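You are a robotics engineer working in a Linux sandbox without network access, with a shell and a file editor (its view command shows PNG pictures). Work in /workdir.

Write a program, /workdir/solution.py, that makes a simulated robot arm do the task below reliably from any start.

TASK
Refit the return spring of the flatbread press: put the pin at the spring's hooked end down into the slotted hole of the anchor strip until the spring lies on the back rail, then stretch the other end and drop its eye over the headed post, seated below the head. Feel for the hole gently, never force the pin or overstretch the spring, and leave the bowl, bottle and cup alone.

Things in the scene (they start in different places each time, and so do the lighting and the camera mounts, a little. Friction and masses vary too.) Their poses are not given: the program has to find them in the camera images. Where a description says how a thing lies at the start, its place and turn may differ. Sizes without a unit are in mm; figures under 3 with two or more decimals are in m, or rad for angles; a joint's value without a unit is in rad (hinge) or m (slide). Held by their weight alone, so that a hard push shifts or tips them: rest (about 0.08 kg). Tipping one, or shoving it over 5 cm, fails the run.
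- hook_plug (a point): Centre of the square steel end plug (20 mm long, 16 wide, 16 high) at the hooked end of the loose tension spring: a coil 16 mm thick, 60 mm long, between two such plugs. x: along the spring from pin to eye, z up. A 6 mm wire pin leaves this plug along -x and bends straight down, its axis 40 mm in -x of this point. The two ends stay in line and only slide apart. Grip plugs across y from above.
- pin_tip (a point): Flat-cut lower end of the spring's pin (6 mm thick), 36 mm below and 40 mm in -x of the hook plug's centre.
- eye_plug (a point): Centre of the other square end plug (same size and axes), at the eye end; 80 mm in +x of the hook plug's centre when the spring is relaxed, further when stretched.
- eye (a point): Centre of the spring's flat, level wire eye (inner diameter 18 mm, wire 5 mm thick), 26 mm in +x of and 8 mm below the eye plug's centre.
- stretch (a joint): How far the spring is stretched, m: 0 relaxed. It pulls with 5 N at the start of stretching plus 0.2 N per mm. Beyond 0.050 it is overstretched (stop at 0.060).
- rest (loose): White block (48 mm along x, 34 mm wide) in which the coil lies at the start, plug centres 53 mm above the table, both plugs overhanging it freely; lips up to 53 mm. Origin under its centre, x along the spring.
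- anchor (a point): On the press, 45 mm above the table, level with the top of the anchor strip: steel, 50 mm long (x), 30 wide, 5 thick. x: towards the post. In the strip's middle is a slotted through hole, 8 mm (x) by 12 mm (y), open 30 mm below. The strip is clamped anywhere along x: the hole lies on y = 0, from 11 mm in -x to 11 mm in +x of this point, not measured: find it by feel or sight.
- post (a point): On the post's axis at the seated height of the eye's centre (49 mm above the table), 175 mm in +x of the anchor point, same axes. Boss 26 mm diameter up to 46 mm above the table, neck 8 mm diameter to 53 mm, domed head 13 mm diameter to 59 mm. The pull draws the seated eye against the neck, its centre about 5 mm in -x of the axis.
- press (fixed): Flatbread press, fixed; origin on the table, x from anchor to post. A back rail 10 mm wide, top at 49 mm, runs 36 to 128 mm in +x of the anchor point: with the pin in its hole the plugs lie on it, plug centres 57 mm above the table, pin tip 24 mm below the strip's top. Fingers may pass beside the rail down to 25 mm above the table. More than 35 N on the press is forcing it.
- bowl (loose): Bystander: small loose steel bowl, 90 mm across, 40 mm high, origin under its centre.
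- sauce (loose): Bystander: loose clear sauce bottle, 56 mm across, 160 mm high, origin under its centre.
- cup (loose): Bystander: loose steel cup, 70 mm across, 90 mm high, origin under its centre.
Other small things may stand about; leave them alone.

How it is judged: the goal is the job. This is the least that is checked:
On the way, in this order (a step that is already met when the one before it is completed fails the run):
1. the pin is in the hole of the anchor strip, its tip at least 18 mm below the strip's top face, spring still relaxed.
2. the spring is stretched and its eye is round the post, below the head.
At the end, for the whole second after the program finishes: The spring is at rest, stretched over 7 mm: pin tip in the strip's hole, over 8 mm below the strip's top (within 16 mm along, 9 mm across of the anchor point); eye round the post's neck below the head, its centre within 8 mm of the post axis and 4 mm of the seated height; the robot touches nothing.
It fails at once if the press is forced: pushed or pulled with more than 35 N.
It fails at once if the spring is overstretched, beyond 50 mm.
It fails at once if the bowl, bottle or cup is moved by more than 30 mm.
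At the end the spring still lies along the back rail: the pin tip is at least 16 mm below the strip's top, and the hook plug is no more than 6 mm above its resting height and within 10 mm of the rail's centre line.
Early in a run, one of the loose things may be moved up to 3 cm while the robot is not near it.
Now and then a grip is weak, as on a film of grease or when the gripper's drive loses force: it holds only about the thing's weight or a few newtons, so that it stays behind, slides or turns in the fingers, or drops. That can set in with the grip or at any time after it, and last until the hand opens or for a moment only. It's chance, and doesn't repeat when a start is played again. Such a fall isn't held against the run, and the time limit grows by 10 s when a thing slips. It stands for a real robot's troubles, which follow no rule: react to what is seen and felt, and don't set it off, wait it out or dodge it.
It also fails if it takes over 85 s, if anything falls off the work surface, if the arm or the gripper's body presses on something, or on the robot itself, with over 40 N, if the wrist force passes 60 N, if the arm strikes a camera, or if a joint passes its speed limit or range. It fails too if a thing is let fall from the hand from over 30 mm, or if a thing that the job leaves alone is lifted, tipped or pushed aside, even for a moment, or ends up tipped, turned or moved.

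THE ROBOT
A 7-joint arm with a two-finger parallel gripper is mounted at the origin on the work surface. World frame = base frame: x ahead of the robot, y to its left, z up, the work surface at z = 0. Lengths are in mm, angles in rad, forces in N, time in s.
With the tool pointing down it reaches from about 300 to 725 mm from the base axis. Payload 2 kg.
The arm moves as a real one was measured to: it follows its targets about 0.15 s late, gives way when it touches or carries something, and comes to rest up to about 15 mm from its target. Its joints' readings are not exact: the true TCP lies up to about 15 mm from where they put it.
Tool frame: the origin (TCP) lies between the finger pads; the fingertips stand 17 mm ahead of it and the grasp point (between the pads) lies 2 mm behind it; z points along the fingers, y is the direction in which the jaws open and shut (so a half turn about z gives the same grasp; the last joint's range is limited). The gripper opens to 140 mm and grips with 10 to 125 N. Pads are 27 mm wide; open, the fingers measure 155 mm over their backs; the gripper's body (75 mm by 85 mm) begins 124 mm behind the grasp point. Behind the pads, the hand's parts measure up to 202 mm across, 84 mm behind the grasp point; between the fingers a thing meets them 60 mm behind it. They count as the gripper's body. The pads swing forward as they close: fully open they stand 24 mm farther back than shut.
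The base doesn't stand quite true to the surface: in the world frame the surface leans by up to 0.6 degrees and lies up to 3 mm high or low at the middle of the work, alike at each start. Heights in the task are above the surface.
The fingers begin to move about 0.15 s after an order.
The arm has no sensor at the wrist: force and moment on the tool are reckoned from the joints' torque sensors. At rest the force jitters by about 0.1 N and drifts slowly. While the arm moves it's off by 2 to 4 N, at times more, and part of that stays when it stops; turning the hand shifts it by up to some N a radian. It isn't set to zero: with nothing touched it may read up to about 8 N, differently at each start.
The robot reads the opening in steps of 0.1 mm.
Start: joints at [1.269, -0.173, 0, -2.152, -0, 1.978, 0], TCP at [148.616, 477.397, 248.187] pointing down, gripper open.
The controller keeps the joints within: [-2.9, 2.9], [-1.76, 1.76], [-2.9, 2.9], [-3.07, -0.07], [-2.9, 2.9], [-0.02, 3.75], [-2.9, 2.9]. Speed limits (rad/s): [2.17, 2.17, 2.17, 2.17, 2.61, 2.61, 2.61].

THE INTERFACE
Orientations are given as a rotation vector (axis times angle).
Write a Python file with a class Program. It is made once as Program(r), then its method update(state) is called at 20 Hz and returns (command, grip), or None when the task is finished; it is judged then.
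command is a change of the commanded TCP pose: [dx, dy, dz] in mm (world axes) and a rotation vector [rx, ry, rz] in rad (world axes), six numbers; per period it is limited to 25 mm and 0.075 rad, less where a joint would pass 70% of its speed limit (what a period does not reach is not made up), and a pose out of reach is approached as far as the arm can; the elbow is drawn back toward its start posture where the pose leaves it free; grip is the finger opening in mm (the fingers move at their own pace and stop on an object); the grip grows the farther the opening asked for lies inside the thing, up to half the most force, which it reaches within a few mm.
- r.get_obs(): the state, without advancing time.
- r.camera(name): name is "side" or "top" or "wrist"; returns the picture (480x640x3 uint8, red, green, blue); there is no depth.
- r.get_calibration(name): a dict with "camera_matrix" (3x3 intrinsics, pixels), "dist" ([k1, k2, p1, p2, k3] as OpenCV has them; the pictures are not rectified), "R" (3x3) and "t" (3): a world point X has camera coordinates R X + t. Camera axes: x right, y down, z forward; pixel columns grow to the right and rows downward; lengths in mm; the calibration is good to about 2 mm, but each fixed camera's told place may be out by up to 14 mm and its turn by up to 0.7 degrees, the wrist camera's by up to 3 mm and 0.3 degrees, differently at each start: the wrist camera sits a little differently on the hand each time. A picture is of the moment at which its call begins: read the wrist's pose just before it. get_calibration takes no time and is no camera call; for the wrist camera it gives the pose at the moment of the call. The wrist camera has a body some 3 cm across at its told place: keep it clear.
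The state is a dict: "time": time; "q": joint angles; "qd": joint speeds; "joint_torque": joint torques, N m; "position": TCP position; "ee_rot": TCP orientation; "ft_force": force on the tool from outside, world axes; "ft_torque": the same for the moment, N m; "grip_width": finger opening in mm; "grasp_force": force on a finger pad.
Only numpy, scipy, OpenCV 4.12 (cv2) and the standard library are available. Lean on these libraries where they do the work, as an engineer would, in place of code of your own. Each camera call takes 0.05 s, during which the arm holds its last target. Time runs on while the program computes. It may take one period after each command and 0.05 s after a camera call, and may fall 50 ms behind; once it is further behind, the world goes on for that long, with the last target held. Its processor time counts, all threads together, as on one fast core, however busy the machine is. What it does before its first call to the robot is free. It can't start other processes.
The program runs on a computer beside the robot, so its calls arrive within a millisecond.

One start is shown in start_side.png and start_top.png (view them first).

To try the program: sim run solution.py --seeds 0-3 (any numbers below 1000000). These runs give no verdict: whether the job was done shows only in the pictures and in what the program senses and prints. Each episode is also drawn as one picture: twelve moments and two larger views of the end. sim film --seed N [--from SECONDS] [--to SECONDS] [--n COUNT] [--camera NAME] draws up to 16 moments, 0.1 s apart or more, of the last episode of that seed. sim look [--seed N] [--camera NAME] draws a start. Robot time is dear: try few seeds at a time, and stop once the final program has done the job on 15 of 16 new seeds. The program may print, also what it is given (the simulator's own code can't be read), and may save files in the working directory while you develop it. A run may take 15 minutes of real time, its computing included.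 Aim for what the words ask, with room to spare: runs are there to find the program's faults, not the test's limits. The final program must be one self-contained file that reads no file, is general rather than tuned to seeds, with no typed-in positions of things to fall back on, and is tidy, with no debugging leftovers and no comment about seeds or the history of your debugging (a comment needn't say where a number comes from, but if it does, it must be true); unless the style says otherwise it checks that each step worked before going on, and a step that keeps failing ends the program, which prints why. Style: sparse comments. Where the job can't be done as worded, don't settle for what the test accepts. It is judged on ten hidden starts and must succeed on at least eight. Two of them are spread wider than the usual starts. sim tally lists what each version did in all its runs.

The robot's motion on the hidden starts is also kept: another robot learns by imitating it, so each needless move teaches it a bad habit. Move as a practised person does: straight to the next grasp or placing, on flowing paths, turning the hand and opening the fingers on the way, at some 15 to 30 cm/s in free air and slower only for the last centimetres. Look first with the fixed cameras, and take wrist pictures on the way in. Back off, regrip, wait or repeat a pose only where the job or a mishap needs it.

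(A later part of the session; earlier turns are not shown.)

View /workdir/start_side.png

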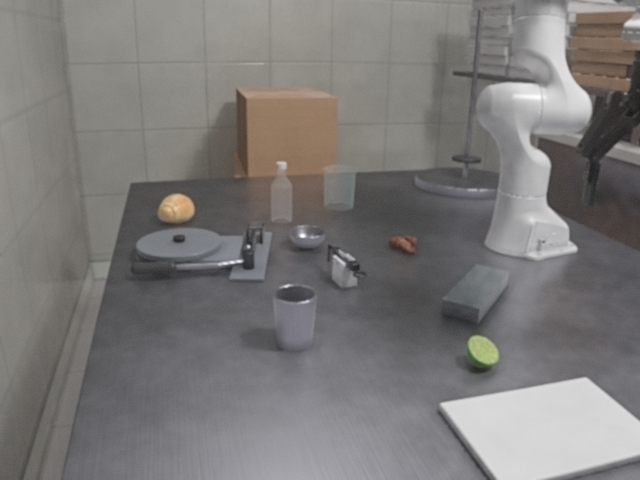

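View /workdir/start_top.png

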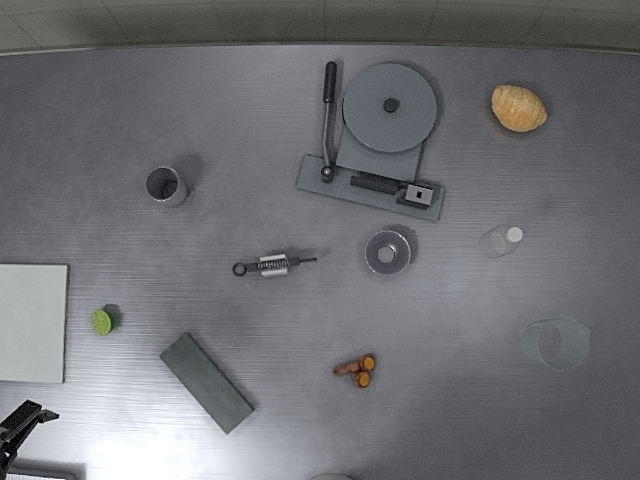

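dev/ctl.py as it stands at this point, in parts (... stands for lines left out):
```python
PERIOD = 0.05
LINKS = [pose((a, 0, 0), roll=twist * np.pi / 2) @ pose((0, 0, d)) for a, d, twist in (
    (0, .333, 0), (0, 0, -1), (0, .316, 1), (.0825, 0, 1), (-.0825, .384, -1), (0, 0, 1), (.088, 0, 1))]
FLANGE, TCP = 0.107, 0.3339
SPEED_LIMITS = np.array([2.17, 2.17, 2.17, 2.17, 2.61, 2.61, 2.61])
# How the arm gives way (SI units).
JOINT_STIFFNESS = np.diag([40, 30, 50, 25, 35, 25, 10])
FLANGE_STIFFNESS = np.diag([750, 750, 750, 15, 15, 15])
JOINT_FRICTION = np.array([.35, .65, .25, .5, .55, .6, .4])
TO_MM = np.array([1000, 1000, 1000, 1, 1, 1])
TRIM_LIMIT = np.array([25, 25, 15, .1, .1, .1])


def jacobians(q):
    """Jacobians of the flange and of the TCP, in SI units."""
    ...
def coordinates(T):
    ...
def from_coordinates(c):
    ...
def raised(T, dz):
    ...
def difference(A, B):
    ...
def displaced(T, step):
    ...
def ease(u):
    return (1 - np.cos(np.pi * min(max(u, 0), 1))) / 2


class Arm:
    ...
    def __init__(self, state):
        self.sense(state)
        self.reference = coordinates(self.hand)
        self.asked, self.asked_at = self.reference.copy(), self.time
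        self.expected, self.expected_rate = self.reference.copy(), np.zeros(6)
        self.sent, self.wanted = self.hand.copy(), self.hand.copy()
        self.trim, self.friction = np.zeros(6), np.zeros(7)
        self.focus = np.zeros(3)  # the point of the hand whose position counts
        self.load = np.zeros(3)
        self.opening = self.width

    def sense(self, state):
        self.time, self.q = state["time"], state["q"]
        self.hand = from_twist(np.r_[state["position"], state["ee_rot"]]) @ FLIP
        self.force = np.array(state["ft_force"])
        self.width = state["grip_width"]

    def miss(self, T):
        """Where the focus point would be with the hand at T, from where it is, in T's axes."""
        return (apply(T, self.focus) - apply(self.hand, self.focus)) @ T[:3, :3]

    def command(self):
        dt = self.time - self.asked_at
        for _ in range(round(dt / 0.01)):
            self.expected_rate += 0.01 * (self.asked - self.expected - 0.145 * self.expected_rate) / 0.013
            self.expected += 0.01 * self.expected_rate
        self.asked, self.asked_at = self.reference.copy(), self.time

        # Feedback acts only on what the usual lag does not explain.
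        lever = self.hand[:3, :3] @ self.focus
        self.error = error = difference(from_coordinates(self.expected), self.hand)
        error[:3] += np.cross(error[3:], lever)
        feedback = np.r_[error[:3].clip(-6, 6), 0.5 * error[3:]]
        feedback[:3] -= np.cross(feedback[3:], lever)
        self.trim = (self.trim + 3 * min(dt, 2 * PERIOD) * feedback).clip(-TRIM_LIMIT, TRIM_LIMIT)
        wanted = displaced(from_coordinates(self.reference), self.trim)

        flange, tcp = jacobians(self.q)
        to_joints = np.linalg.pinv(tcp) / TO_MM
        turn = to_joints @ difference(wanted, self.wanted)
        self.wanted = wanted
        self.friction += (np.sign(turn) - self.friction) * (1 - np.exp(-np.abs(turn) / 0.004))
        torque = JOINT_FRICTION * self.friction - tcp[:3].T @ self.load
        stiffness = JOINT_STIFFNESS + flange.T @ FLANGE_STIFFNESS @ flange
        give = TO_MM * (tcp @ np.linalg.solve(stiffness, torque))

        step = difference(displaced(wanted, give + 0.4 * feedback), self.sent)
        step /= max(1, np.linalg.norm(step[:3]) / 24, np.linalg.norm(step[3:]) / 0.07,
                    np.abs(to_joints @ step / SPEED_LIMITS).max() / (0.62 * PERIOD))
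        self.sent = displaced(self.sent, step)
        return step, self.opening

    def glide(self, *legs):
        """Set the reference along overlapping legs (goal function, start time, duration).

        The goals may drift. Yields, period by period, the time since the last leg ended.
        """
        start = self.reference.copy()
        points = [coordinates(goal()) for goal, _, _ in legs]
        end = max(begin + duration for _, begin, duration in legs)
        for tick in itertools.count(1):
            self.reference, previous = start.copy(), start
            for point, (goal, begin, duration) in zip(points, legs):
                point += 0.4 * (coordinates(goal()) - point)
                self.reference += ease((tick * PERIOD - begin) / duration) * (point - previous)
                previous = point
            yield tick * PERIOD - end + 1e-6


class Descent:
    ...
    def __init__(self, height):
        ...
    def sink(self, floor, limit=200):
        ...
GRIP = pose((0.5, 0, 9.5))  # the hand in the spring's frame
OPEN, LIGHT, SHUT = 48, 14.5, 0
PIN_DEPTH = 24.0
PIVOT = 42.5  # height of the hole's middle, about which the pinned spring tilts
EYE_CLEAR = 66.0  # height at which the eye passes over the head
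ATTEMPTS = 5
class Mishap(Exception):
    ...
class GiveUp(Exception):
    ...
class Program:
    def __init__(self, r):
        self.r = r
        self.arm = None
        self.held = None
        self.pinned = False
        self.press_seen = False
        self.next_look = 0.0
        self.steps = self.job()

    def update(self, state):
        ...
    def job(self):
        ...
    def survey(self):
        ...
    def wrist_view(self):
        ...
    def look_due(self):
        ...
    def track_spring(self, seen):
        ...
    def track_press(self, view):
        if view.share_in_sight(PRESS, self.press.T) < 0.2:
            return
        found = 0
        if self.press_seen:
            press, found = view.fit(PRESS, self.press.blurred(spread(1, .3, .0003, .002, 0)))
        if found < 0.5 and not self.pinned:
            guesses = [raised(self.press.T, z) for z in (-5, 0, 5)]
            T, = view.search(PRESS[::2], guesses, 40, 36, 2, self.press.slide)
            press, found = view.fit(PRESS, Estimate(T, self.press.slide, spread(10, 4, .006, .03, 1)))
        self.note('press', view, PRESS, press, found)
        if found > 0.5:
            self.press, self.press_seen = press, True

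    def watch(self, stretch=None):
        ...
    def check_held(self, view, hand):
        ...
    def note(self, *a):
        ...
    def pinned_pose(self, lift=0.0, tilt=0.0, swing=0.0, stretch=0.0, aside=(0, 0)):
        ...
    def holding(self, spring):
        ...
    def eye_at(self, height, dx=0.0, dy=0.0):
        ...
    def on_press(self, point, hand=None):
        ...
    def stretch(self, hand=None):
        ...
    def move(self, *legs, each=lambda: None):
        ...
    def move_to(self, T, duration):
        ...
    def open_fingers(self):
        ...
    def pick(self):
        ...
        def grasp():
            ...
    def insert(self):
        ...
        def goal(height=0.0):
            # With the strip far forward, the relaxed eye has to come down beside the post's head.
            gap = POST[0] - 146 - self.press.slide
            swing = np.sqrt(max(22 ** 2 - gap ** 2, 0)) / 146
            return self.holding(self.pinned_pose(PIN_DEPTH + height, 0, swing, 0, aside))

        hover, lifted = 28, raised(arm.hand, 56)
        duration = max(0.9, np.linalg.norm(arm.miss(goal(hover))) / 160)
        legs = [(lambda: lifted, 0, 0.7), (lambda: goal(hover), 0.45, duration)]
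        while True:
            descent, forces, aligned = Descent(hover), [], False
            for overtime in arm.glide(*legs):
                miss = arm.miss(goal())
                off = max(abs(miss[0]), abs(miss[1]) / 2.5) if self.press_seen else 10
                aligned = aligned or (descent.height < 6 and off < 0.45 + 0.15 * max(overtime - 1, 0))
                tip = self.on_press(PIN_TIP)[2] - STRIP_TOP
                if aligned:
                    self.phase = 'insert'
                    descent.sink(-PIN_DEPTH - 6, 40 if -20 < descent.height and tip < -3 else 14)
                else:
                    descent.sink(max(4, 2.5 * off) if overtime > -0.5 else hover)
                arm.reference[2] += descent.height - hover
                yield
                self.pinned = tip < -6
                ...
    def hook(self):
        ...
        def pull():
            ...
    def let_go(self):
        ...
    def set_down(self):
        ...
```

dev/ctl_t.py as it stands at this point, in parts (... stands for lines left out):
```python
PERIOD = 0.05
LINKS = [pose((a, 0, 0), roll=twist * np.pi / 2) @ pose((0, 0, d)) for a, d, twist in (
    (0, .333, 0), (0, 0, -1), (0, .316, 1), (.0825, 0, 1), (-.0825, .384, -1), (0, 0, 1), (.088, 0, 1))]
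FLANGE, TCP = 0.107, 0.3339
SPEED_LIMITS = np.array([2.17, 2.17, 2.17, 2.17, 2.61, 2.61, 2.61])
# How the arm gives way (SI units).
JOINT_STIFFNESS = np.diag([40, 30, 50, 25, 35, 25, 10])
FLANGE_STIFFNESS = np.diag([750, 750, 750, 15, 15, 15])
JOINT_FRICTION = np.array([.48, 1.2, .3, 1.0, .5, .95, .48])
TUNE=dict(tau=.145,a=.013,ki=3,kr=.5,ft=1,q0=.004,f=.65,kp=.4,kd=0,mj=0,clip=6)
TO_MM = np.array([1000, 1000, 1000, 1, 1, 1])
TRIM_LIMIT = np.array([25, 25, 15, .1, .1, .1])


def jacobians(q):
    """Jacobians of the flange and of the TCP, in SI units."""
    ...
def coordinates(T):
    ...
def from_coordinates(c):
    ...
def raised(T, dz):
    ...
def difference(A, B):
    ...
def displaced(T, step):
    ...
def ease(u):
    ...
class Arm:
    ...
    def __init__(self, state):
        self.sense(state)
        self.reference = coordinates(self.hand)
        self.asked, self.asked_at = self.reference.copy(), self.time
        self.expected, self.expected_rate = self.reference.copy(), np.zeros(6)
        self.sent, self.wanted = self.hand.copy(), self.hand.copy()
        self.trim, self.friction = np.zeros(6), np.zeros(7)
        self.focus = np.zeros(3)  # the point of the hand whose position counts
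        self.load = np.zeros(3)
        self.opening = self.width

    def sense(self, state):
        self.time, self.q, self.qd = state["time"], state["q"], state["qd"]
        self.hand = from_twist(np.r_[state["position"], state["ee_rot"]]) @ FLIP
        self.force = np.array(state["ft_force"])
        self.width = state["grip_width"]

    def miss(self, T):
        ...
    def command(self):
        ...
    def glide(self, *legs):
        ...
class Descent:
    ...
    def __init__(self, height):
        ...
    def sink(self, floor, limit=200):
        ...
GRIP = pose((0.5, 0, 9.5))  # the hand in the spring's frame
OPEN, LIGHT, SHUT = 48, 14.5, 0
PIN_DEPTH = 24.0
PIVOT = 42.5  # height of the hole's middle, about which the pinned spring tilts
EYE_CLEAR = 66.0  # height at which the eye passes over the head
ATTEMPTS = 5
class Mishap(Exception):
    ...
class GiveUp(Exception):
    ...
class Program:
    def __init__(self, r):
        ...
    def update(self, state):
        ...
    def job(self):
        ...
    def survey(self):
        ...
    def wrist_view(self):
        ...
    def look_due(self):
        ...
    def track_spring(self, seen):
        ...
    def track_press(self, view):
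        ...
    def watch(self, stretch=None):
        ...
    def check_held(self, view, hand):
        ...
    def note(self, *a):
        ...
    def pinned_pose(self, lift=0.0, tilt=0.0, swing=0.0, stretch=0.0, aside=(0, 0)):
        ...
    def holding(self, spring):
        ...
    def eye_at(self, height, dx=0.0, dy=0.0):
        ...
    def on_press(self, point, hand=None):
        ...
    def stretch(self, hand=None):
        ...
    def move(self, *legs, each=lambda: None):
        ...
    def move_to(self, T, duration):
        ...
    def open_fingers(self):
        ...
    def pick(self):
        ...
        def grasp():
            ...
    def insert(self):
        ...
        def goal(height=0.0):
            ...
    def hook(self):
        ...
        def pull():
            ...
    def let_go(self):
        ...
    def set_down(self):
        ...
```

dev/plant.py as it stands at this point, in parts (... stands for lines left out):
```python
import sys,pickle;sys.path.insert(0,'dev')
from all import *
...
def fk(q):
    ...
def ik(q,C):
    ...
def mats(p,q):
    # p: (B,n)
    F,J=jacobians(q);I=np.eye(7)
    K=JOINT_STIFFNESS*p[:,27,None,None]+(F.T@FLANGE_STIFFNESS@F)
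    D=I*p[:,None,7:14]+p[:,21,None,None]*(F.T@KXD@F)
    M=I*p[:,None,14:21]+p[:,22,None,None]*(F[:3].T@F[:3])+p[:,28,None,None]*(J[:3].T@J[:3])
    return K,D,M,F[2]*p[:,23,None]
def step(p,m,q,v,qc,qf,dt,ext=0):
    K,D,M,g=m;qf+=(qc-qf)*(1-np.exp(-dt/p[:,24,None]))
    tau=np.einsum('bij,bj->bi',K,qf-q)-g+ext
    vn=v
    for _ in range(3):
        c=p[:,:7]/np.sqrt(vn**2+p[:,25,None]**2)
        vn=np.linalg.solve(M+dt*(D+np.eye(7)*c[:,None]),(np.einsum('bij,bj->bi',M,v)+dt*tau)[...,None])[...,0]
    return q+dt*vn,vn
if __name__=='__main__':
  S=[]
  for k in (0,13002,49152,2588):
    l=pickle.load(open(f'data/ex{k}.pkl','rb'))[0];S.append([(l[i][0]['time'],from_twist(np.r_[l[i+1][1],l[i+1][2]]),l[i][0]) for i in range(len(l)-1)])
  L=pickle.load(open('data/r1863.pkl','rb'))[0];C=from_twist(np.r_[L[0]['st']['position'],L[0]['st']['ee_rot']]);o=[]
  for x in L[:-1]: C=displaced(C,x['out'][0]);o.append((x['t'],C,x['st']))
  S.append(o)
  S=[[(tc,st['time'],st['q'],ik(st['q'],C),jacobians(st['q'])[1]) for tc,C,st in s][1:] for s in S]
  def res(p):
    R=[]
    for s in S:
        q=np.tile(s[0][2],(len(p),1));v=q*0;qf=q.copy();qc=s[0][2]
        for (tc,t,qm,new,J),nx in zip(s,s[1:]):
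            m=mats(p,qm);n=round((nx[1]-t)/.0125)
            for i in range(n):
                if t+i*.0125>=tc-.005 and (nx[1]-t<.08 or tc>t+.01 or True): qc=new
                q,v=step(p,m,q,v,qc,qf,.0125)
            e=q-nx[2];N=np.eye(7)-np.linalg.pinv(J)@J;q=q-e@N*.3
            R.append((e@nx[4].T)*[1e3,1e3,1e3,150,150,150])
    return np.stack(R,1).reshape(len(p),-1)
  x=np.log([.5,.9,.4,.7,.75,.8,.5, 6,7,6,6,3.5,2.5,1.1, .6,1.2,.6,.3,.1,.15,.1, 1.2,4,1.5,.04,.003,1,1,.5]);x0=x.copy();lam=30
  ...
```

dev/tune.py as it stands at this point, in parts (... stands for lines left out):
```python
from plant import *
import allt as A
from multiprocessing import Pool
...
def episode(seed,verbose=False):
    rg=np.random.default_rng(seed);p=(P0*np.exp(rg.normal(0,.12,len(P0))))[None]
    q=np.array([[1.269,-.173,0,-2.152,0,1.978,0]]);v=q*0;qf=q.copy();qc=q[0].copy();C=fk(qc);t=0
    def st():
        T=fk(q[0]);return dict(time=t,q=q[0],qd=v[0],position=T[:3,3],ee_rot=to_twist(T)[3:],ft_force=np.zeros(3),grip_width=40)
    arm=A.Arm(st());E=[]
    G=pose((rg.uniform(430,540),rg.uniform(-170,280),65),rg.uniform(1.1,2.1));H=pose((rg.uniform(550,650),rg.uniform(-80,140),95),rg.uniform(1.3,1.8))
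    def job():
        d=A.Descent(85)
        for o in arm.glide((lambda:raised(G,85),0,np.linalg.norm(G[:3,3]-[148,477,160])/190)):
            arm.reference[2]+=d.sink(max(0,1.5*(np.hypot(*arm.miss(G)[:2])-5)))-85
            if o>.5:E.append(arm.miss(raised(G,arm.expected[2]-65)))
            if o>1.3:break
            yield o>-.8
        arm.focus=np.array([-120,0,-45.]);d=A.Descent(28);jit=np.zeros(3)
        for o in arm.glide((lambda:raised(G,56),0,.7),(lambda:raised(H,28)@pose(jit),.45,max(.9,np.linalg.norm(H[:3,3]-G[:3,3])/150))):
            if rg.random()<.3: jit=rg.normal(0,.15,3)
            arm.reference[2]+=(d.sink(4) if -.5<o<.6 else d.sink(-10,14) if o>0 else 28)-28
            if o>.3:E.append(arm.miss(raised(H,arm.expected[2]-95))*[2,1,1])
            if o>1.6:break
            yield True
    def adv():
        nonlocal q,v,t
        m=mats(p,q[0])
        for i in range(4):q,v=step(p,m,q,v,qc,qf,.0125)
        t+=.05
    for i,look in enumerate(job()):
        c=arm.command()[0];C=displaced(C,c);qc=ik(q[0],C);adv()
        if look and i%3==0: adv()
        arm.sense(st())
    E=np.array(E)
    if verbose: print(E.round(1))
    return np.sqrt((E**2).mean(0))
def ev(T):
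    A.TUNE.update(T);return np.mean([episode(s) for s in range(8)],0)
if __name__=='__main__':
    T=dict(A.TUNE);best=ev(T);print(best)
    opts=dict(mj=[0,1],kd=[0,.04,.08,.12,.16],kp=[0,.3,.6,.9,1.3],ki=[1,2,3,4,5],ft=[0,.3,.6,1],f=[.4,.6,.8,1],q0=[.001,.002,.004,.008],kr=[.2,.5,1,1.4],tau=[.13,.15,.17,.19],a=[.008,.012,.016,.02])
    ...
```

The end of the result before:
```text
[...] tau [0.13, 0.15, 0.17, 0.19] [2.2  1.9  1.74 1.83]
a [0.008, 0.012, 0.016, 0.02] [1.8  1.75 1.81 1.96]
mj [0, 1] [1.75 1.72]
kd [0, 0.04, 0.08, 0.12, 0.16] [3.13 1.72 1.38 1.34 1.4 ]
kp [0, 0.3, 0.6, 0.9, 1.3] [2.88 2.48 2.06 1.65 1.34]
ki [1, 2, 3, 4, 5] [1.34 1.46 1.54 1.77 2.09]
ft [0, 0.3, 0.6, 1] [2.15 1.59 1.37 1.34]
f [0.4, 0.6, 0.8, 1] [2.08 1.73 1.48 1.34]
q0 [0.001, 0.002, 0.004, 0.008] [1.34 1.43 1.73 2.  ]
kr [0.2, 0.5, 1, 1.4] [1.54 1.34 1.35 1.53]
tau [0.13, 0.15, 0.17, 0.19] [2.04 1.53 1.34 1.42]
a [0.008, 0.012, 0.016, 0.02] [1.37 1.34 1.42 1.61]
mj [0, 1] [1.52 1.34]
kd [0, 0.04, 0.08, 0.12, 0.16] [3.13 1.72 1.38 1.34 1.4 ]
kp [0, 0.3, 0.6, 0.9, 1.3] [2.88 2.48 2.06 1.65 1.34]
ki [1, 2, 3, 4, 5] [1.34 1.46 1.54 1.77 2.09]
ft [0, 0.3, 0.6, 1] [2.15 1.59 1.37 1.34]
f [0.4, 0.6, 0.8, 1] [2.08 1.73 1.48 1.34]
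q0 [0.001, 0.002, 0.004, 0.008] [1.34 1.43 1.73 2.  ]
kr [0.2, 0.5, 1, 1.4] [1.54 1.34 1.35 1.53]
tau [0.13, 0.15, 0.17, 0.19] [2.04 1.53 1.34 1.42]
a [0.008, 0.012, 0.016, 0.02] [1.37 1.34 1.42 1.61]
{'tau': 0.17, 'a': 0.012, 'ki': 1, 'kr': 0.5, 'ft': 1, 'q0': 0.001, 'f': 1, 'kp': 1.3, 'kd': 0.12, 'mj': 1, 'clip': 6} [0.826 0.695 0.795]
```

```bash
cd /workdir; python3 - <<'E'
s=open('dev/ctl.py').read()
a=s.index("    def command(self):");b=s.index("    def glide(")
s=s[:a]+'''    def command(self):
        dt = self.time - self.asked_at
        for _ in range(round(dt / 0.01)):
            self.expected_rate += 0.01 * (self.asked - self.expected - 0.165 * self.expected_rate) / 0.013
            self.expected += 0.01 * self.expected_rate
        self.asked, self.asked_at = self.reference.copy(), self.time
        flange, tcp = jacobians(self.q)
        to_joints = np.linalg.pinv(tcp) / TO_MM

        # Feedback acts only on what the usual lag does not explain.
        expected = from_coordinates(self.expected)
        rate = difference(from_coordinates(self.expected + 0.01 * self.expected_rate), expected) / 0.01
        lever = self.hand[:3, :3] @ self.focus
        self.error = error = difference(expected, self.hand)
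        error[:3] += np.cross(error[3:], lever)
        feedback = np.r_[error[:3].clip(-6, 6), 0.5 * error[3:]]
        feedback[:3] -= np.cross(feedback[3:], lever)
        damping = 0.09 * (rate - TO_MM * (tcp @ self.qd))
        self.trim = (self.trim + 1.6 * min(dt, 2 * PERIOD) * feedback).clip(-TRIM_LIMIT, TRIM_LIMIT)
        wanted = displaced(from_coordinates(self.reference), self.trim)

        turn = to_joints @ difference(wanted, self.wanted)
        self.wanted = wanted
        self.friction += (np.sign(turn) - self.friction) * (1 - np.exp(-np.abs(turn) / 0.002))
        torque = JOINT_FRICTION * self.friction - tcp[:3].T @ self.load
        stiffness = JOINT_STIFFNESS + flange.T @ FLANGE_STIFFNESS @ flange
        give = TO_MM * (tcp @ np.linalg.solve(stiffness, torque))

        step = difference(displaced(wanted, give + feedback + damping), self.sent)
        step /= max(1, np.linalg.norm(step[:3]) / 24, np.linalg.norm(step[3:]) / 0.07,
                    np.abs(to_joints @ step / SPEED_LIMITS).max() / (0.62 * PERIOD))
        self.sent = displaced(self.sent, step)
        return step, self.opening

'''+s[b:]
s=s.replace("[.35, .65, .25, .5, .55, .6, .4]","[.4, 1.0, .25, .85, .42, .8, .4]")
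s=s.replace('self.time, self.q = state["time"], state["q"]','self.time, self.q, self.qd = state["time"], state["q"], state["qd"]')
s=s.replace("    return (1 - np.cos(np.pi * min(max(u, 0), 1))) / 2","    u = min(max(u, 0), 1)\n    return u ** 3 * (10 - 15 * u + 6 * u ** 2)")
s=s.replace("/ 190)","/ 180)").replace("/ 160)","/ 140)").replace("if found < 0.5 and not self.pinned:","if found < 0.5 and not (self.pinned and self.press_seen):")
s=s.replace("        self.pinned = False\n","        self.pinned = False\n",1).replace("self.pinned = tip < -6","self.pinned = aligned and tip < -6")
open('dev/ctl.py','w').write(s)
E
cat dev/vis.py dev/ctl.py dev/log.py > dev/all.py; sim run dev/all.py --seeds 3;  python3 dev/show.py 1863 n | grep -v spring; python3 dev/show.py 1863 l 2.5 20 | awk 'NR%2'
```

```text
seed 3: ran (11.37 s, 0.12 s of it while the program computed)
  peaks (forces smoothed over 0.04 s; joint_speed as a share of its limit): {'wrist_N': 12.61, 'joint_speed': 0.44}
  printed:
    survey [-0.29  0.27  1.54] 0.898180041273179 0.9914577197187764 0.8036496079240517 -9.720447916526641
    Stopped: the spring cannot be found or reached
    log 1863
seed 3 drawn, picture: /workdir/pics/film_21_3.png
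1 run
2.58 pick e [-5.8 -3.7 -1.9  0.5  0.3 -0.2] b [-2.0 -2.9  0.6 -0.3 -0.1  0.7] F [ 5.2  1.1 -0.6] My-0.65 w48.0 g0 
2.67 pick e [13.4  7.3 -4.1  0.4  0.6  0.2] b [-1.1 -2.2  0.0 -0.3 -0.1  0.7] F [-6.2 -3.5  0.8] My0.89 w48.0 g0 
2.83 pick e [-6.3 -4.3  0.9 -0.2 -0.1 -1.0] b [-0.8 -2.4 -0.1 -0.3 -0.0  0.7] F [ 2.6  0.1  0.5] My-0.28 w48.0 g0 
2.98 pick e [-8.9 -2.5 -0.1  0.1 -0.4 -0.6] b [-2.4 -3.3  0.0 -0.3 -0.1  0.5] F [ 5.8 -0.0  0.5] My-0.90 w48.0 g0 
3.08 pick e [17.3  5.1 -0.6  0.3  0.6  0.4] b [-1.4 -2.7 -0.0 -0.3 -0.1  0.6] F [-7.0 -3.7  0.4] My0.96 w48.0 g0 
3.23 pick e [-6.3 -3.4 -2.2 -0.1  0.3 -1.7] b [-1.1 -2.8 -0.6 -0.3  0.0  0.5] F [-0.1 -0.0  0.1] My-0.02 w48.0 g0 
3.38 pick e [-16.8  -3.6   1.2  -0.1  -0.4  -1.5] b [-2.6 -4.0 -0.5 -0.3 -0.0  0.2] F [ 7.7  0.8  0.5] My-1.21 w48.0 g0 
3.48 pick e [ 19.2   5.3   4.1   0.0   0.2   0.7] b [-1.9 -3.6  0.1 -0.3 -0.0  0.3] F [-6.7 -3.4 -0.6] My0.90 w48.0 g0 
3.62 pick e [ 3.1  2.6  0.1 -0.1 -0.0 -1.1] b [-0.8 -2.4  0.4 -0.3 -0.0  0.2] F [-4.9 -1.3 -0.8] My0.58 w48.0 g0 
3.77 pick e [-29.9  -5.4  -0.8  -0.3  -0.4  -1.3] b [-2.3 -3.5  0.2 -0.4 -0.1  0.0] F [ 10.9   3.2   0.4] My-1.77 w48.0 g0 
3.88 pick e [14.0  1.4  2.0 -0.1 -0.2  1.3] b [-2.2 -3.7  0.4 -0.4 -0.1  0.1] F [-5.7 -2.5 -1.2] My0.82 w48.0 g0 
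4.03 pick e [11.3  3.4 -1.0  0.3  0.2 -0.4] b [-0.7 -2.5  0.5 -0.3 -0.1  0.2] F [-5.6 -0.8  0.5] My0.72 w48.0 g0 
4.17 pick e [-29.3  -1.3  -1.5   0.0  -0.0  -2.0] b [-2.3 -3.0  0.0 -0.3 -0.1 -0.1] F [ 13.1   0.2   1.4] My-1.45 w48.0 g0 
4.28 pick e [10.9  0.1  3.4 -0.4 -0.1  1.1] b [-2.2 -3.3  0.4 -0.4 -0.1 -0.1] F [-4.9 -1.7 -1.8] My0.75 w48.0 g0 
4.42 pick e [10.6  2.7  0.2  0.1  0.1 -0.4] b [-0.7 -2.4  0.8 -0.4 -0.1  0.0] F [-6.0 -1.2  0.2] My0.76 w48.0 g0 
4.58 pick e [-28.2  -0.2  -1.8   0.1  -0.1  -1.9] b [-2.3 -2.6  0.4 -0.4 -0.1 -0.2] F [ 12.6   1.0   1.3] My-1.46 w48.0 g0 
4.67 pick e [11.1 -1.0  2.7 -0.4  0.1  1.5] b [-2.1 -3.0  0.7 -0.4 -0.1 -0.1] F [-4.9  0.2 -1.8] My0.73 w48.0 g0 
4.83 pick e [10.0  2.2 -0.7  0.1  0.0 -0.2] b [-0.7 -2.4  0.9 -0.4 -0.1 -0.0] F [-5.7 -0.1  0.4] My0.74 w48.0 g0 
4.97 pick e [-29.0   0.6  -2.5   0.3  -0.2  -1.8] b [-2.3 -2.4  0.2 -0.3 -0.1 -0.2] F [ 13.3   1.9   1.4] My-1.50 w48.0 g0 
5.08 pick e [11.7 -1.7  3.5 -0.5 -0.1  1.4] b [-2.1 -2.8  0.6 -0.4 -0.1 -0.2] F [-4.8 -2.2 -2.0] My0.72 w48.0 g0 
5.22 pick e [11.6  2.6  0.3  0.1 -0.1 -0.1] b [-0.7 -2.3  1.1 -0.4 -0.1 -0.1] F [-5.6 -1.2 -1.0] My0.77 w48.0 g0 
5.38 pick e [-28.4   2.7  -2.6   0.5  -0.1  -1.6] b [-2.2 -1.8  0.4 -0.3 -0.1 -0.3] F [11.7 -0.7  1.1] My-1.51 w48.0 g0 
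5.47 pick e [11.1 -2.3  3.5 -0.4  0.0  1.5] b [-2.1 -2.2  0.8 -0.4 -0.1 -0.2] F [-4.6 -0.7 -1.7] My0.71 w48.0 g0 
5.62 pick e [10.9  1.7 -0.5  0.1  0.0 -0.1] b [-0.7 -2.0  1.2 -0.4 -0.1 -0.1] F [-6.0 -0.6 -0.0] My0.77 w48.0 g0 
5.78 pick e [-28.6   3.2  -4.3   0.7  -0.1  -1.6] b [-2.2 -1.5  0.1 -0.3 -0.1 -0.3] F [12.2 -1.4  1.6] My-1.57 w48.0 g0 
5.88 pick e [11.2 -3.2  3.4 -0.4 -0.0  1.3] b [-2.1 -1.9  0.4 -0.3 -0.1 -0.2] F [-4.3  0.1 -3.2] My0.74 w48.0 g0 
6.03 pick e [11.5  1.3 -0.0  0.1 -0.0 -0.1] b [-0.7 -2.0  0.9 -0.3 -0.1 -0.1] F [-5.1 -0.1 -1.4] My0.77 w48.0 g0 
6.17 pick e [-27.9   4.7  -4.7   0.7  -0.1  -1.6] b [-2.1 -1.1 -0.2 -0.3 -0.1 -0.3] F [13.0 -1.3  1.6] My-1.52 w48.0 g0 
6.28 pick e [10.7 -3.2  3.9 -0.5  0.0  1.3] b [-2.1 -1.5  0.1 -0.3 -0.1 -0.3] F [-5.3 -0.5 -1.8] My0.74 w48.0 g0 
6.42 pick e [10.8  0.5  0.7 -0.0 -0.0 -0.1] b [-0.7 -1.8  0.9 -0.3 -0.1 -0.1] F [-7.0 -0.8 -0.6] My0.84 w48.0 g0 
6.58 pick e [-27.1   5.3  -4.9   0.8  -0.1  -1.5] b [-2.1 -0.9 -0.2 -0.2 -0.1 -0.3] F [12.4 -2.2  2.6] My-1.55 w48.0 g0 
6.67 pick e [11.2 -3.2  3.8 -0.5 -0.0  1.4] b [-2.1 -1.2  0.0 -0.2 -0.1 -0.3] F [-4.7 -0.1 -1.6] My0.70 w48.0 g0 
6.83 pick e [10.7 -0.1  1.0 -0.1 -0.0 -0.1] b [-0.7 -1.6  0.9 -0.3 -0.1 -0.2] F [-6.7  0.3 -1.6] My0.86 w48.0 g0 
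6.97 pick e [-26.9   5.5  -5.2   0.8  -0.1  -1.5] b [-2.1 -0.7 -0.3 -0.2 -0.1 -0.3] F [10.9 -1.8  3.7] My-1.49 w48.0 g0 
7.08 pick e [11.5 -3.1  3.5 -0.5  0.0  1.3] b [-2.0 -1.0 -0.1 -0.2 -0.2 -0.3] F [-5.4  0.7 -1.0] My0.73 w48.0 g0 
7.22 pick e [10.6 -0.4  1.2 -0.1 -0.0 -0.1] b [-0.7 -1.5  0.8 -0.3 -0.1 -0.2] F [-6.1 -1.5 -0.9] My0.82 w48.0 g0 
7.38 pick e [-27.0   5.5  -5.1   0.8  -0.1  -1.5] b [-2.1 -0.6 -0.3 -0.2 -0.1 -0.4] F [11.7 -0.9  2.7] My-1.53 w48.0 g0 
7.47 pick e [11.4 -2.7  3.3 -0.4  0.0  1.4] b [-2.0 -0.9 -0.1 -0.2 -0.2 -0.3] F [-5.5 -1.3 -1.9] My0.80 w48.0 g0 
7.62 pick e [10.4 -0.5  1.4 -0.1  0.0 -0.1] b [-0.7 -1.3  0.8 -0.3 -0.1 -0.2] F [-5.8 -0.7 -1.0] My0.77 w48.0 g0 
7.78 pick e [-27.4   4.9  -4.6   0.7  -0.1  -1.5] b [-2.1 -0.6 -0.3 -0.2 -0.1 -0.4] F [12.8 -0.5  1.4] My-1.44 w48.0 g0 
7.88 pick e [11.4 -2.4  3.0 -0.4  0.1  1.4] b [-2.0 -0.8 -0.1 -0.2 -0.2 -0.3] F [-5.4 -0.4 -2.1] My0.80 w48.0 g0 
8.03 pick e [10.4 -0.4  1.3 -0.1  0.0 -0.1] b [-0.6 -1.2  0.7 -0.2 -0.1 -0.2] F [-5.6 -0.5  0.9] My0.71 w48.0 g0 
8.18 pick e [-27.9   4.1  -4.1   0.6  -0.1  -1.5] b [-2.1 -0.6 -0.2 -0.2 -0.2 -0.4] F [11.3 -0.6  1.6] My-1.53 w48.0 g0 
8.28 pick e [11.2 -2.2  2.8 -0.4  0.1  1.4] b [-2.0 -0.8  0.0 -0.2 -0.2 -0.3] F [-3.9  0.5 -1.7] My0.71 w48.0 g0 
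8.43 pick e [10.4  0.1  1.1 -0.1  0.0 -0.1] b [-0.6 -1.0  0.7 -0.2 -0.2 -0.2] F [-6.0 -0.6 -0.4] My0.77 w48.0 g0 
8.57 pick e [-28.6   3.4  -3.6   0.5  -0.1  -1.5] b [-2.1 -0.6 -0.1 -0.2 -0.2 -0.4] F [12.8 -1.7  0.7] My-1.56 w48.0 g0 
8.68 pick e [11.0 -2.1  2.7 -0.4  0.1  1.4] b [-2.0 -0.9  0.1 -0.2 -0.2 -0.3] F [-5.3 -0.1 -0.5] My0.73 w48.0 g0 
8.82 pick e [10.5  0.3  0.8 -0.1  0.0 -0.1] b [-0.6 -1.0  0.7 -0.2 -0.2 -0.2] F [-5.6 -1.1 -1.3] My0.78 w48.0 g0 
8.97 pick e [-29.0   2.8  -3.2   0.5  -0.1  -1.5] b [-2.1 -0.6  0.0 -0.2 -0.2 -0.4] F [12.4 -2.0  1.7] My-1.48 w48.0 g0 
9.07 pick e [10.7 -2.1  2.7 -0.4  0.1  1.4] b [-2.0 -0.9  0.2 -0.2 -0.2 -0.3] F [-4.3  0.1 -1.1] My0.70 w48.0 g0 
9.22 pick e [10.6  0.8  0.6 -0.1  0.0 -0.1] b [-0.6 -0.9  0.7 -0.2 -0.2 -0.2] F [-5.9 -0.9 -0.3] My0.78 w48.0 g0 
9.38 pick e [-29.2   2.6  -3.0   0.5  -0.1  -1.5] b [-2.1 -0.6  0.0 -0.2 -0.2 -0.4] F [12.8 -0.1  1.1] My-1.55 w48.0 g0 
9.47 pick e [10.5 -2.3  2.8 -0.4  0.1  1.4] b [-2.0 -0.9  0.3 -0.2 -0.2 -0.4] F [-5.1 -1.2 -0.9] My0.72 w48.0 g0 
9.62 pick e [10.6  1.0  0.3 -0.0  0.0 -0.0] b [-0.6 -0.9  0.8 -0.2 -0.2 -0.2] F [-6.0 -1.0 -0.8] My0.81 w48.0 g0 
9.78 pick e [-29.1   2.4  -3.0   0.4  -0.2  -1.5] b [-2.1 -0.6  0.0 -0.2 -0.2 -0.4] F [13.1 -0.3  1.1] My-1.54 w48.0 g0 
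9.88 pick e [10.6 -2.8  3.0 -0.5  0.1  1.4] b [-2.0 -1.0  0.3 -0.2 -0.2 -0.4] F [-5.1 -0.9 -0.0] My0.68 w48.0 g0 
10.03 pick e [11.0  1.1  0.3 -0.1  0.0 -0.1] b [-0.6 -1.0  0.8 -0.2 -0.2 -0.3] F [-5.6 -1.3 -2.0] My0.85 w48.0 g0
```

```bash
cd /workdir; cp data/r1863.pkl data/unst.pkl; python3 - <<'E'
s=open('dev/plant.py').read()
s=s.replace("data/r1863.pkl","data/unst.pkl")
s=s.replace("def step(p,m,q,v,qc,qf,dt,ext=0):\n","""def target(p,hist,t,dt):
    # hist: [(time,qc)]; delayed, ramped
    out=np.tile(hist[-6:][0][1],(len(p),1))
    for (t0,a),(t1,b) in zip(hist[-6:],hist[-6:][1:]):
        out=out+(b-a)*((t+dt/2-t1-p[:,29,None])/p[:,30,None]+.5).clip(0,1)
    return out
def step(p,m,q,v,qc,qf,dt,ext=0):
""")
s=s.replace("qc=s[0][2]\n","hist=[(-1,s[0][2])]\n").replace("""                if t+i*.0125>=tc-.005 and (nx[1]-t<.08 or tc>t+.01 or True): qc=new
                q,v=step(p,m,q,v,qc,qf,.0125)""","""                if i==0: hist.append((tc,new))
                q,v=step(p,m,q,v,target(p,hist,t+i*.0125,.0125),qf,.0125)""")
s=s.replace("1.2,4,1.5,.04,.003,1,1,.5]","1.2,4,1.5,.02,.001,1,1,.5,.05,.04]").replace("range(8):\n    X","range(12):\n    X")
open('dev/plant.py','w').write(s)
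s=open('dev/tune.py').read()
s=s.replace("for i in range(4):q,v=step(p,m,q,v,qc,qf,.0125)","for i in range(4):q,v=step(p,m,q,v,target(p,hist,t+i*.0125,.0125),qf,.0125)").replace("qc=ik(q[0],C);adv()","hist.append((t,ik(q[0],C)));adv()").replace("C=fk(qc);t=0","C=fk(qc);t=0;hist=[(-1,qc)]")
s=s.replace("kd=[0,.04,.08,.12,.16]","kd=[-.02,0,.02,.04,.08]").replace("kp=[0,.3,.6,.9,1.3]","kp=[-.2,0,.2,.4,.7]").replace("ki=[1,2,3,4,5]","ki=[1,1.5,2,3,4]")
open('dev/tune.py','w').write(s)
E
python3 dev/plant.py;OMP_NUM_THREADS=1 OPENBLAS_NUM_THREADS=1 python3 dev/tune.py | tail -22
```

```text
[1.786 4.412 1.522 1.146 0.627 0.693]
[1.018 2.291 0.735 1.084 0.433 0.444]
[1.043 1.938 0.659 1.091 0.383 0.386]
[1.032 1.853 0.65  1.086 0.367 0.393]
[0.937 1.735 0.644 1.088 0.352 0.382]
[0.914 1.759 0.66  1.082 0.345 0.395]
[0.899 1.732 0.658 1.084 0.344 0.382]
[0.901 1.755 0.666 1.081 0.342 0.395]
[0.894 1.732 0.658 1.084 0.343 0.383]
[0.895 1.754 0.669 1.081 0.342 0.397]
[0.897 1.726 0.669 1.083 0.342 0.379]
[0.899 1.755 0.674 1.081 0.339 0.397]
[0.38  1.174 0.428 1.097 0.503 1.017 0.487 5.566 7.884 7.139 5.605 5.277 1.831 1.03  0.541 1.001 0.568 0.05  0.031 0.047 0.04  1.007 3.731 1.647 0.01  0.    1.    1.127 0.05  0.096 0.019]
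a [0.008, 0.012, 0.016, 0.02] [2.41 2.31 2.27 2.41]
mj [0, 1] [2.27 2.24]
kd [-0.02, 0, 0.02, 0.04, 0.08] [ 5.47  3.1   2.24  2.31 16.93]
kp [-0.2, 0, 0.2, 0.4, 0.7] [4.98 3.87 3.05 2.51 2.24]
ki [1, 1.5, 2, 3, 4] [2.25 2.24 2.24 3.07 4.48]
ft [0, 0.3, 0.6, 1] [3.17 2.44 2.38 2.24]
f [0.4, 0.6, 0.8, 1] [2.79 2.36 2.16 2.24]
q0 [0.001, 0.002, 0.004, 0.008] [2.04 2.16 2.29 2.49]
kr [0.2, 0.5, 1, 1.4] [2.21 2.04 2.17 2.38]
tau [0.13, 0.15, 0.17, 0.19] [2.41 2.25 2.04 2.08]
a [0.008, 0.012, 0.016, 0.02] [2.08 2.02 2.04 2.19]
mj [0, 1] [2.14 2.02]
kd [-0.02, 0, 0.02, 0.04, 0.08] [ 4.32  2.3   2.02  2.11 20.41]
kp [-0.2, 0, 0.2, 0.4, 0.7] [4.92 4.13 3.31 2.65 2.02]
ki [1, 1.5, 2, 3, 4] [1.9  2.02 2.2  3.01 4.47]
ft [0, 0.3, 0.6, 1] [3.04 2.05 1.96 1.9 ]
f [0.4, 0.6, 0.8, 1] [2.38 2.11 1.9  2.12]
q0 [0.001, 0.002, 0.004, 0.008] [1.9  2.   2.13 2.4 ]
kr [0.2, 0.5, 1, 1.4] [2.05 1.9  2.11 2.22]
tau [0.13, 0.15, 0.17, 0.19] [2.41 2.07 1.9  2.08]
a [0.008, 0.012, 0.016, 0.02] [1.9  1.9  1.96 2.12]
{'tau': 0.17, 'a': 0.012, 'ki': 1, 'kr': 0.5, 'ft': 1, 'q0': 0.001, 'f': 0.8, 'kp': 0.7, 'kd': 0.02, 'mj': 1, 'clip': 6} [1.249 1.145 0.852]
```

```bash
cd /workdir; python3 - <<'E'
s=open('dev/ctl_t.py').read()
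s=s.replace("""        for _ in range(round(dt / 0.01)):
            self.expected_rate += 0.01 * (self.asked - self.expected""","""        for k in range(round(dt / 0.01)):
            self.pipe.append(self.asked)
            self.expected_rate += 0.01 * (self.pipe.pop(0) - self.expected""").replace("        self.focus = np.zeros(3)  #","        self.pipe=[self.asked]*TUNE['dl']\n        self.focus = np.zeros(3)  #")
s=s.replace("TUNE=dict(tau=.145,a=.013,ki=3,kr=.5,ft=1,q0=.004,f=.65,kp=.4,kd=0,mj=0,clip=6)","TUNE=dict(dl=9,tau=.08,a=.003,ki=1.5,kr=.5,ft=1,q0=.002,f=.8,kp=.5,kd=0.02,mj=1,clip=6)")
open('dev/ctl_t.py','w').write(s)
s=open('dev/tune.py').read()
s=s.replace("tau=[.13,.15,.17,.19],a=[.008,.012,.016,.02]","tau=[.05,.065,.08,.1],a=[.001,.002,.003,.005],dl=[7,8,9,10]").replace("kp=[-.2,0,.2,.4,.7]","kp=[0,.3,.5,.7,.9]").replace("kd=[-.02,0,.02,.04,.08]","kd=[0,.015,.03,.045]")
open('dev/tune.py','w').write(s)
E
cat dev/vis.py dev/ctl_t.py > dev/allt.py;OMP_NUM_THREADS=1 OPENBLAS_NUM_THREADS=1 python3 dev/tune.py | tail -23
```

```text
mj [0, 1] [2.2  1.92]
kd [0, 0.015, 0.03, 0.045] [2.23 1.92 1.9  2.16]
kp [0, 0.3, 0.5, 0.7, 0.9] [3.84 2.85 2.25 1.9  3.5 ]
ki [1, 1.5, 2, 3, 4] [1.9  1.98 2.18 2.36 3.31]
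ft [0, 0.3, 0.6, 1] [3.18 2.13 1.97 1.9 ]
f [0.4, 0.6, 0.8, 1] [2.52 2.19 1.9  2.06]
q0 [0.001, 0.002, 0.004, 0.008] [1.9  2.03 2.24 2.49]
kr [0.2, 0.5, 1, 1.4] [2.04 1.9  2.02 2.34]
tau [0.05, 0.065, 0.08, 0.1] [2.4  2.05 1.9  1.98]
a [0.001, 0.002, 0.003, 0.005] [1.92 1.9  1.92 1.93]
dl [7, 8, 9, 10] [2.   1.9  1.91 1.96]
mj [0, 1] [2.19 1.9 ]
kd [0, 0.015, 0.03, 0.045] [2.23 1.92 1.9  2.16]
kp [0, 0.3, 0.5, 0.7, 0.9] [3.84 2.85 2.25 1.9  3.5 ]
ki [1, 1.5, 2, 3, 4] [1.9  1.98 2.18 2.36 3.31]
ft [0, 0.3, 0.6, 1] [3.18 2.13 1.97 1.9 ]
f [0.4, 0.6, 0.8, 1] [2.52 2.19 1.9  2.06]
q0 [0.001, 0.002, 0.004, 0.008] [1.9  2.03 2.24 2.49]
kr [0.2, 0.5, 1, 1.4] [2.04 1.9  2.02 2.34]
tau [0.05, 0.065, 0.08, 0.1] [2.4  2.05 1.9  1.98]
a [0.001, 0.002, 0.003, 0.005] [1.92 1.9  1.92 1.93]
dl [7, 8, 9, 10] [2.   1.9  1.91 1.96]
{'dl': 8, 'tau': 0.08, 'a': 0.002, 'ki': 1, 'kr': 0.5, 'ft': 1, 'q0': 0.001, 'f': 0.8, 'kp': 0.7, 'kd': 0.03, 'mj': 1, 'clip': 6} [1.21  1.179 0.872]
```

```bash
cd /workdir; python3 - <<'E'
s=open('dev/ctl.py').read()
s=s.replace("""            self.expected_rate += 0.01 * (self.asked - self.expected - 0.165 * self.expected_rate) / 0.013
""","""            self.under_way.append(self.asked)
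            gap = self.under_way.pop(0) - self.expected
            self.expected_rate += 0.01 * (gap - 0.08 * self.expected_rate) / 0.002
""").replace("        self.expected, self.expected_rate =","        self.under_way = [self.asked] * 8  # the dead time, in steps of 10 ms\n        self.expected, self.expected_rate =")
s=s.replace("damping = 0.09","damping = 0.02").replace("give + feedback + damping","give + 0.55 * feedback + damping").replace("/ 0.002))","/ 0.0015))").replace("[.4, 1.0, .25, .85, .42, .8, .4]","[.35, .95, .3, .85, .4, .8, .4]")
open('dev/ctl.py','w').write(s)
E
cat dev/vis.py dev/ctl.py dev/log.py > dev/all.py; sim run dev/all.py --seeds 3;  python3 dev/show.py 1863 n | grep -v spring; python3 dev/show.py 1863 l 2.5 20 | awk 'NR%2'
```

```text
seed 3: ran (8.47 s, 0.17 s of it while the program computed)
  peaks (forces smoothed over 0.04 s; joint_speed as a share of its limit): {'wrist_N': 3.14, 'joint_speed': 0.34}
  printed:
    survey [-0.29  0.27  1.54] 0.898180041273179 0.9914577197187764 0.8036496079240517 -9.720447916526641
    held [ 0.48  0.   -8.97 -0.   -0.01  0.  ] 12.42
    7.1 s: the spring has moved in the fingers
    Stopped: todo
    log 1863
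seed 3 drawn, picture: /workdir/pics/film_22_3.png
1 run
10 4.33 carry held [ 0.48 -0.28 -8.85 -0.58 -0.39 -0.01] 0.0 0.95
10 4.33 carry press [576.97 -56.47  -5.75  93.36   0.10   0.12] -10.5 0.45
11 4.53 carry held [ 0.49 -0.28 -8.81 -0.61 -0.41 -0.02] 0.0 0.97
11 4.53 carry press [577.28 -56.37  -5.98  93.43   0.04   0.10] -10.7 0.47
12 4.72 carry held [ 0.51 -0.36 -8.86 -0.65 -0.36 -0.03] 0.0 0.91
12 4.72 carry press [578.94 -54.91   6.78  93.13   0.05  -0.14] -10.4 0.64
13 4.92 carry held [ 0.53 -0.38 -8.89 -0.65 -0.30 -0.03] 0.0 0.89
13 4.92 carry press [579.32 -55.76   6.28  92.94   0.19  -0.17] -10.9 0.70
14 5.12 carry held [ 0.51 -0.44 -8.90 -0.65 -0.29 -0.04] 0.0 0.91
14 5.12 carry press [579.72 -56.62   6.20  92.83   0.24  -0.19] -11.0 0.81
15 5.33 carry held [ 0.50 -0.42 -8.94 -0.64 -0.33 -0.05] 0.0 0.90
15 5.33 carry press [579.80 -56.88   6.23  92.77   0.29  -0.22] -11.0 0.79
16 5.53 carry held [ 0.51 -0.44 -8.92 -0.64 -0.29 -0.06] 0.0 0.93
16 5.53 carry press [579.28 -57.48   6.26  92.77   0.32  -0.28] -10.8 0.78
17 5.72 carry held [ 0.52 -0.51 -8.97 -0.67 -0.29 -0.07] 0.0 0.93
17 5.72 carry press [578.53 -58.39   6.09  92.82   0.31  -0.34] -10.6 0.87
18 5.92 carry held [ 0.43 -0.59 -8.88 -0.60 -0.41 -0.07] 0.0 0.60
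18 5.92 carry press [577.99 -58.98   5.72  92.79   0.35  -0.42] -10.5 0.85
19 6.12 carry held [ 0.68 -0.23 -8.41 -0.59 -0.24 -0.08] 0.0 0.72
19 6.12 carry press [577.75 -59.61   5.07  92.75   0.31  -0.49] -10.5 0.79
20 6.33 carry held [ 0.50 -0.39 -8.63 -0.67 -0.50 -0.08] 0.0 0.73
20 6.33 carry press [577.63 -59.60   4.77  92.80   0.30  -0.55] -10.5 0.79
21 6.53 insert held [ 0.51 -0.35 -8.53 -0.57 -0.49 -0.09] 0.0 0.64
21 6.53 insert press [577.46 -59.26   4.66  92.86   0.31  -0.59] -10.4 0.84
22 6.72 insert held [-0.01 -0.37 -8.46 -0.57 -1.59 -0.09] 0.0 0.70
22 6.72 insert press [577.40 -59.19   4.49  92.88   0.32  -0.62] -10.4 0.82
23 6.92 insert held [-1.26 -0.24 -8.01 -0.35 -3.98 -0.10] 0.0 0.74
23 6.92 insert press [577.43 -59.04   4.37  92.87   0.33  -0.66] -10.4 0.82
24 7.03 insert held [-1.56 -0.27 -7.99 -0.35 -4.47 -0.10] 0.0 0.69
2.52 pick e [ 3.3  0.5  0.5  0.3  0.6 -0.0] b [-1.0 -2.4  0.2 -0.4 -0.1  0.9] F [-1.5 -0.2  0.2] My0.22 w48.0 g0 
2.67 pick e [-0.8 -2.8 -1.0  0.5  0.4 -0.5] b [-0.9 -3.1  0.2 -0.4 -0.0  0.8] F [ 0.2  0.7 -0.8] My0.09 w48.0 g0 
2.83 pick e [-3.1 -0.0 -4.5  0.4  0.2 -0.5] b [-1.6 -3.2 -0.7 -0.3 -0.0  0.7] F [ 2.1 -0.8  2.4] My-0.13 w48.0 g0 
2.92 pick e [ 1.0  0.1 -1.0  0.1  0.1 -0.5] b [-1.7 -3.2 -1.0 -0.3  0.0  0.7] F [-0.4 -0.6 -0.5] My0.16 w48.0 g0 
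3.08 pick e [ 1.6 -0.6 -0.3 -0.1  0.0 -0.5] b [-1.2 -3.3 -1.1 -0.3  0.0  0.6] F [ 0.1 -0.9  0.3] My0.02 w48.0 g0 
3.23 pick e [-0.2 -0.2  0.1 -0.2 -0.0 -0.6] b [-1.1 -3.3 -1.0 -0.3  0.0  0.6] F [-0.8 -0.3  0.3] My-0.02 w48.0 g0 
3.33 pick e [ 0.3 -0.1  1.5 -0.2 -0.1 -0.6] b [-1.1 -3.4 -0.9 -0.3  0.0  0.5] F [-0.1  0.8 -0.1] My0.06 w48.0 g0 
3.48 pick e [ 1.5  0.2  1.1 -0.2 -0.1 -0.5] b [-0.8 -3.3 -0.6 -0.3  0.0  0.5] F [ 0.2 -1.7  0.7] My0.00 w48.0 g0 
3.62 pick e [ 0.5  0.3  1.1 -0.2 -0.2 -0.5] b [-0.6 -3.2 -0.3 -0.4 -0.0  0.4] F [-0.9  0.3 -0.9] My-0.02 w48.0 g0 
3.73 pick e [-0.1  0.3  1.4 -0.1 -0.2 -0.5] b [-0.6 -3.2 -0.1 -0.4 -0.0  0.4] F [ 1.5 -0.4  0.2] My-0.05 w48.0 g0 
3.88 close e [ 0.9  0.6  1.6 -0.1 -0.2 -0.4] b [-0.4 -3.1  0.3 -0.4 -0.0  0.3] F [ 0.5 -0.1 -0.4] My0.02 w48.0 g0 
3.98 close e [ 1.5  0.5  1.8 -0.1 -0.2 -0.4] b [-0.2 -3.0  0.6 -0.4 -0.1  0.3] F [ 1.2 -0.8  0.3] My-0.06 w48.0 g0 
4.08 close e [ 1.0  0.7  1.3 -0.1 -0.3 -0.5] b [-0.0 -2.9  0.8 -0.4 -0.1  0.2] F [ 0.7  0.2  1.0] My-0.05 w38.1 g0 
4.17 close e [ 0.6  0.9  0.9 -0.0 -0.4 -0.6] b [ 0.1 -2.7  0.9 -0.4 -0.1  0.2] F [ 1.1  0.9  4.9] My-0.07 w13.8 g35 
4.28 carry e [ 0.9  1.4 -0.2  0.0 -0.3 -0.4] b [ 0.2 -2.6  1.0 -0.4 -0.1  0.2] F [ 0.5 -0.8 -1.4] My-0.08 w12.4 g63 tip[ 15.4 130.7 -27.1] eye[-23.4 134.4  -3.2] p0.0
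4.42 carry e [ 1.1  0.5 -0.0 -0.0 -0.3 -0.2] b [ 0.4 -2.5  1.0 -0.4 -0.2  0.1] F [-0.1  0.8 -0.0] My0.00 w12.4 g63 tip[ 15.3 132.4 -26.9] eye[-23.5 134.4  -2.9] p-0.0
4.58 carry e [ 1.0  0.7  2.4  0.0 -0.3 -0.2] b [ 0.6 -2.4  1.5 -0.4 -0.2  0.1] F [ 0.0  1.0 -1.6] My-0.07 w12.4 g63 tip[ 15.3 132.2 -26.4] eye[-23.5 134.1  -2.5] p0.0
4.67 carry e [ 0.6  1.2  4.4  0.1 -0.3 -0.2] b [ 0.7 -2.3  2.2 -0.4 -0.2  0.1] F [ 0.5  0.8 -3.4] My-0.04 w12.4 g63 tip[ 15.5 131.6 -23.6] eye[-23.2 133.5   0.4] p0.0
4.83 carry e [-1.3  2.6  6.0 -0.1  0.1 -0.1] b [ 0.6 -1.8  3.7 -0.4 -0.2  0.1] F [ 1.1  0.4 -2.0] My-0.09 w12.4 g63 tip[ 17.7 131.8 -12.1] eye[-21.9 132.8  12.7] p-0.3
4.97 carry e [-3.2  2.7  1.9 -0.0  0.6 -0.1] b [-0.1 -1.1  4.1 -0.4 -0.2  0.1] F [ 1.3  0.7 -2.4] My0.05 w12.4 g63 tip[  20.2  131.6    7.9] eye[-20.2 133.4  34.1] p-0.9
5.08 carry e [-2.8  0.8 -0.9  0.0  0.7 -0.2] b [-0.5 -0.9  4.0 -0.4 -0.1  0.1] F [-0.0 -2.5 -1.1] My0.00 w12.4 g63 tip[  19.5  133.0   19.1] eye[-20.9 135.2  45.6] p-1.0
5.22 carry e [-1.8 -3.0 -1.3  0.3  0.8 -0.1] b [-0.9 -1.6  3.5 -0.4 -0.0  0.0] F [ 1.1 -0.3 -2.6] My-0.01 w12.4 g63 tip[  18.4  132.0   27.4] eye[-22.2 134.2  54.1] p-1.1
5.38 carry e [-0.6 -5.4 -2.5  0.6  0.5 -0.0] b [-1.1 -2.7  2.8 -0.3  0.0  0.0] F [-0.0  1.6 -2.4] My-0.03 w12.4 g63 tip[  15.6  122.0   30.0] eye[-24.9 124.2  55.9] p-0.7
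5.47 carry e [ 0.4 -3.0 -3.9  0.8  0.2 -0.1] b [-1.0 -3.5  2.2 -0.3  0.1  0.0] F [ 0.4  0.5 -1.4] My-0.05 w12.4 g63 tip[  13.1  107.9   31.5] eye[-27.2 110.3  56.8] p-0.5
5.62 carry e [ 0.4 -3.6 -3.5  1.0  0.2 -0.0] b [-0.9 -4.5  1.3 -0.1  0.1  0.0] F [ 0.4 -0.3 -0.8] My-0.06 w12.4 g63 tip[ 10.0  80.6  31.2] eye[-30.1  82.5  56.2] p-0.4
5.78 carry e [ 1.4 -2.0 -1.2  0.7 -0.1 -0.0] b [-0.6 -5.0  0.9 -0.1  0.1  0.0] F [ 0.3 -0.1 -2.4] My-0.07 w12.4 g63 tip[  6.1  52.3  29.2] eye[-33.5  53.4  53.3] p-0.0
5.88 carry e [ 2.2  1.0 -0.3  0.6 -0.3 -0.0] b [-0.3 -5.1  0.8  0.0  0.0  0.0] F [ 0.7 -0.5 -3.2] My0.00 w12.4 g63 tip[  3.3  33.8  28.4] eye[-36.2  34.5  51.9] p0.2
6.03 carry e [ 2.0  1.2  0.8  0.3 -0.4  0.0] b [ 0.2 -4.9  1.1  0.0  0.0  0.0] F [ 1.6 -0.5 -2.1] My-0.11 w12.4 g63 tip[  0.6  12.0  27.7] eye[-38.8  12.4  50.9] p0.3
6.17 carry e [ 1.6  3.6 -0.2  0.1 -0.3 -0.0] b [ 0.6 -4.1  1.3  0.1 -0.0  0.0] F [ 0.7 -1.8 -0.2] My-0.08 w12.4 g63 tip[-0.1 -0.5 26.2] eye[-39.4  -0.3  49.3] p0.4
6.28 carry e [ 1.0  1.9  0.2 -0.3 -0.3 -0.0] b [ 0.7 -3.7  1.3  0.0 -0.1  0.0] F [-0.2 -1.8 -0.2] My-0.06 w12.4 g63 tip[-0.0 -1.5 21.4] eye[-39.3  -1.4  44.5] p0.3
6.42 carry e [ 0.4 -0.6  1.1 -0.6 -0.2 -0.1] b [ 0.8 -3.7  1.5 -0.0 -0.1  0.0] F [-0.7 -0.5 -0.7] My-0.07 w12.4 g63 tip[-0.1  0.4 11.2] eye[-39.4   0.1  34.5] p0.3
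6.58 inser e [ 0.8  0.1  2.4 -0.6 -0.2 -0.1] b [ 1.0 -3.7  2.2 -0.1 -0.1 -0.0] F [ 0.9 -0.7 -0.7] My-0.15 w12.4 g63 tip[-1.0 -0.2  4.4] eye[-40.4  -0.6  27.8] p0.2
6.67 inser e [ 0.5  1.0  1.8 -0.5 -0.2 -0.1] b [ 1.0 -3.6  2.5 -0.1 -0.1 -0.0] F [ 0.7 -0.5  0.3] My-0.16 w12.4 g63 tip[-0.7 -1.0  3.1] eye[-40.0  -1.3  26.6] p0.2
6.83 inser e [-0.4  1.4  0.9 -0.4 -0.1 -0.1] b [ 1.0 -3.2  2.8 -0.2 -0.2 -0.0] F [-0.0  0.3 -1.1] My-0.09 w12.4 g63 tip[ 0.4 -1.3  2.1] eye[-39.0  -1.4  26.0] p0.1
6.97 inser e [-0.9  0.6  1.5 -0.4  0.0 -0.1] b [ 0.8 -3.0  3.1 -0.3 -0.2 -0.0] F [-0.1  0.2 -0.8] My-0.11 w12.4 g63 tip[ 0.8 -0.4 -0.0] eye[-38.7  -0.5  24.1] p-0.0
```

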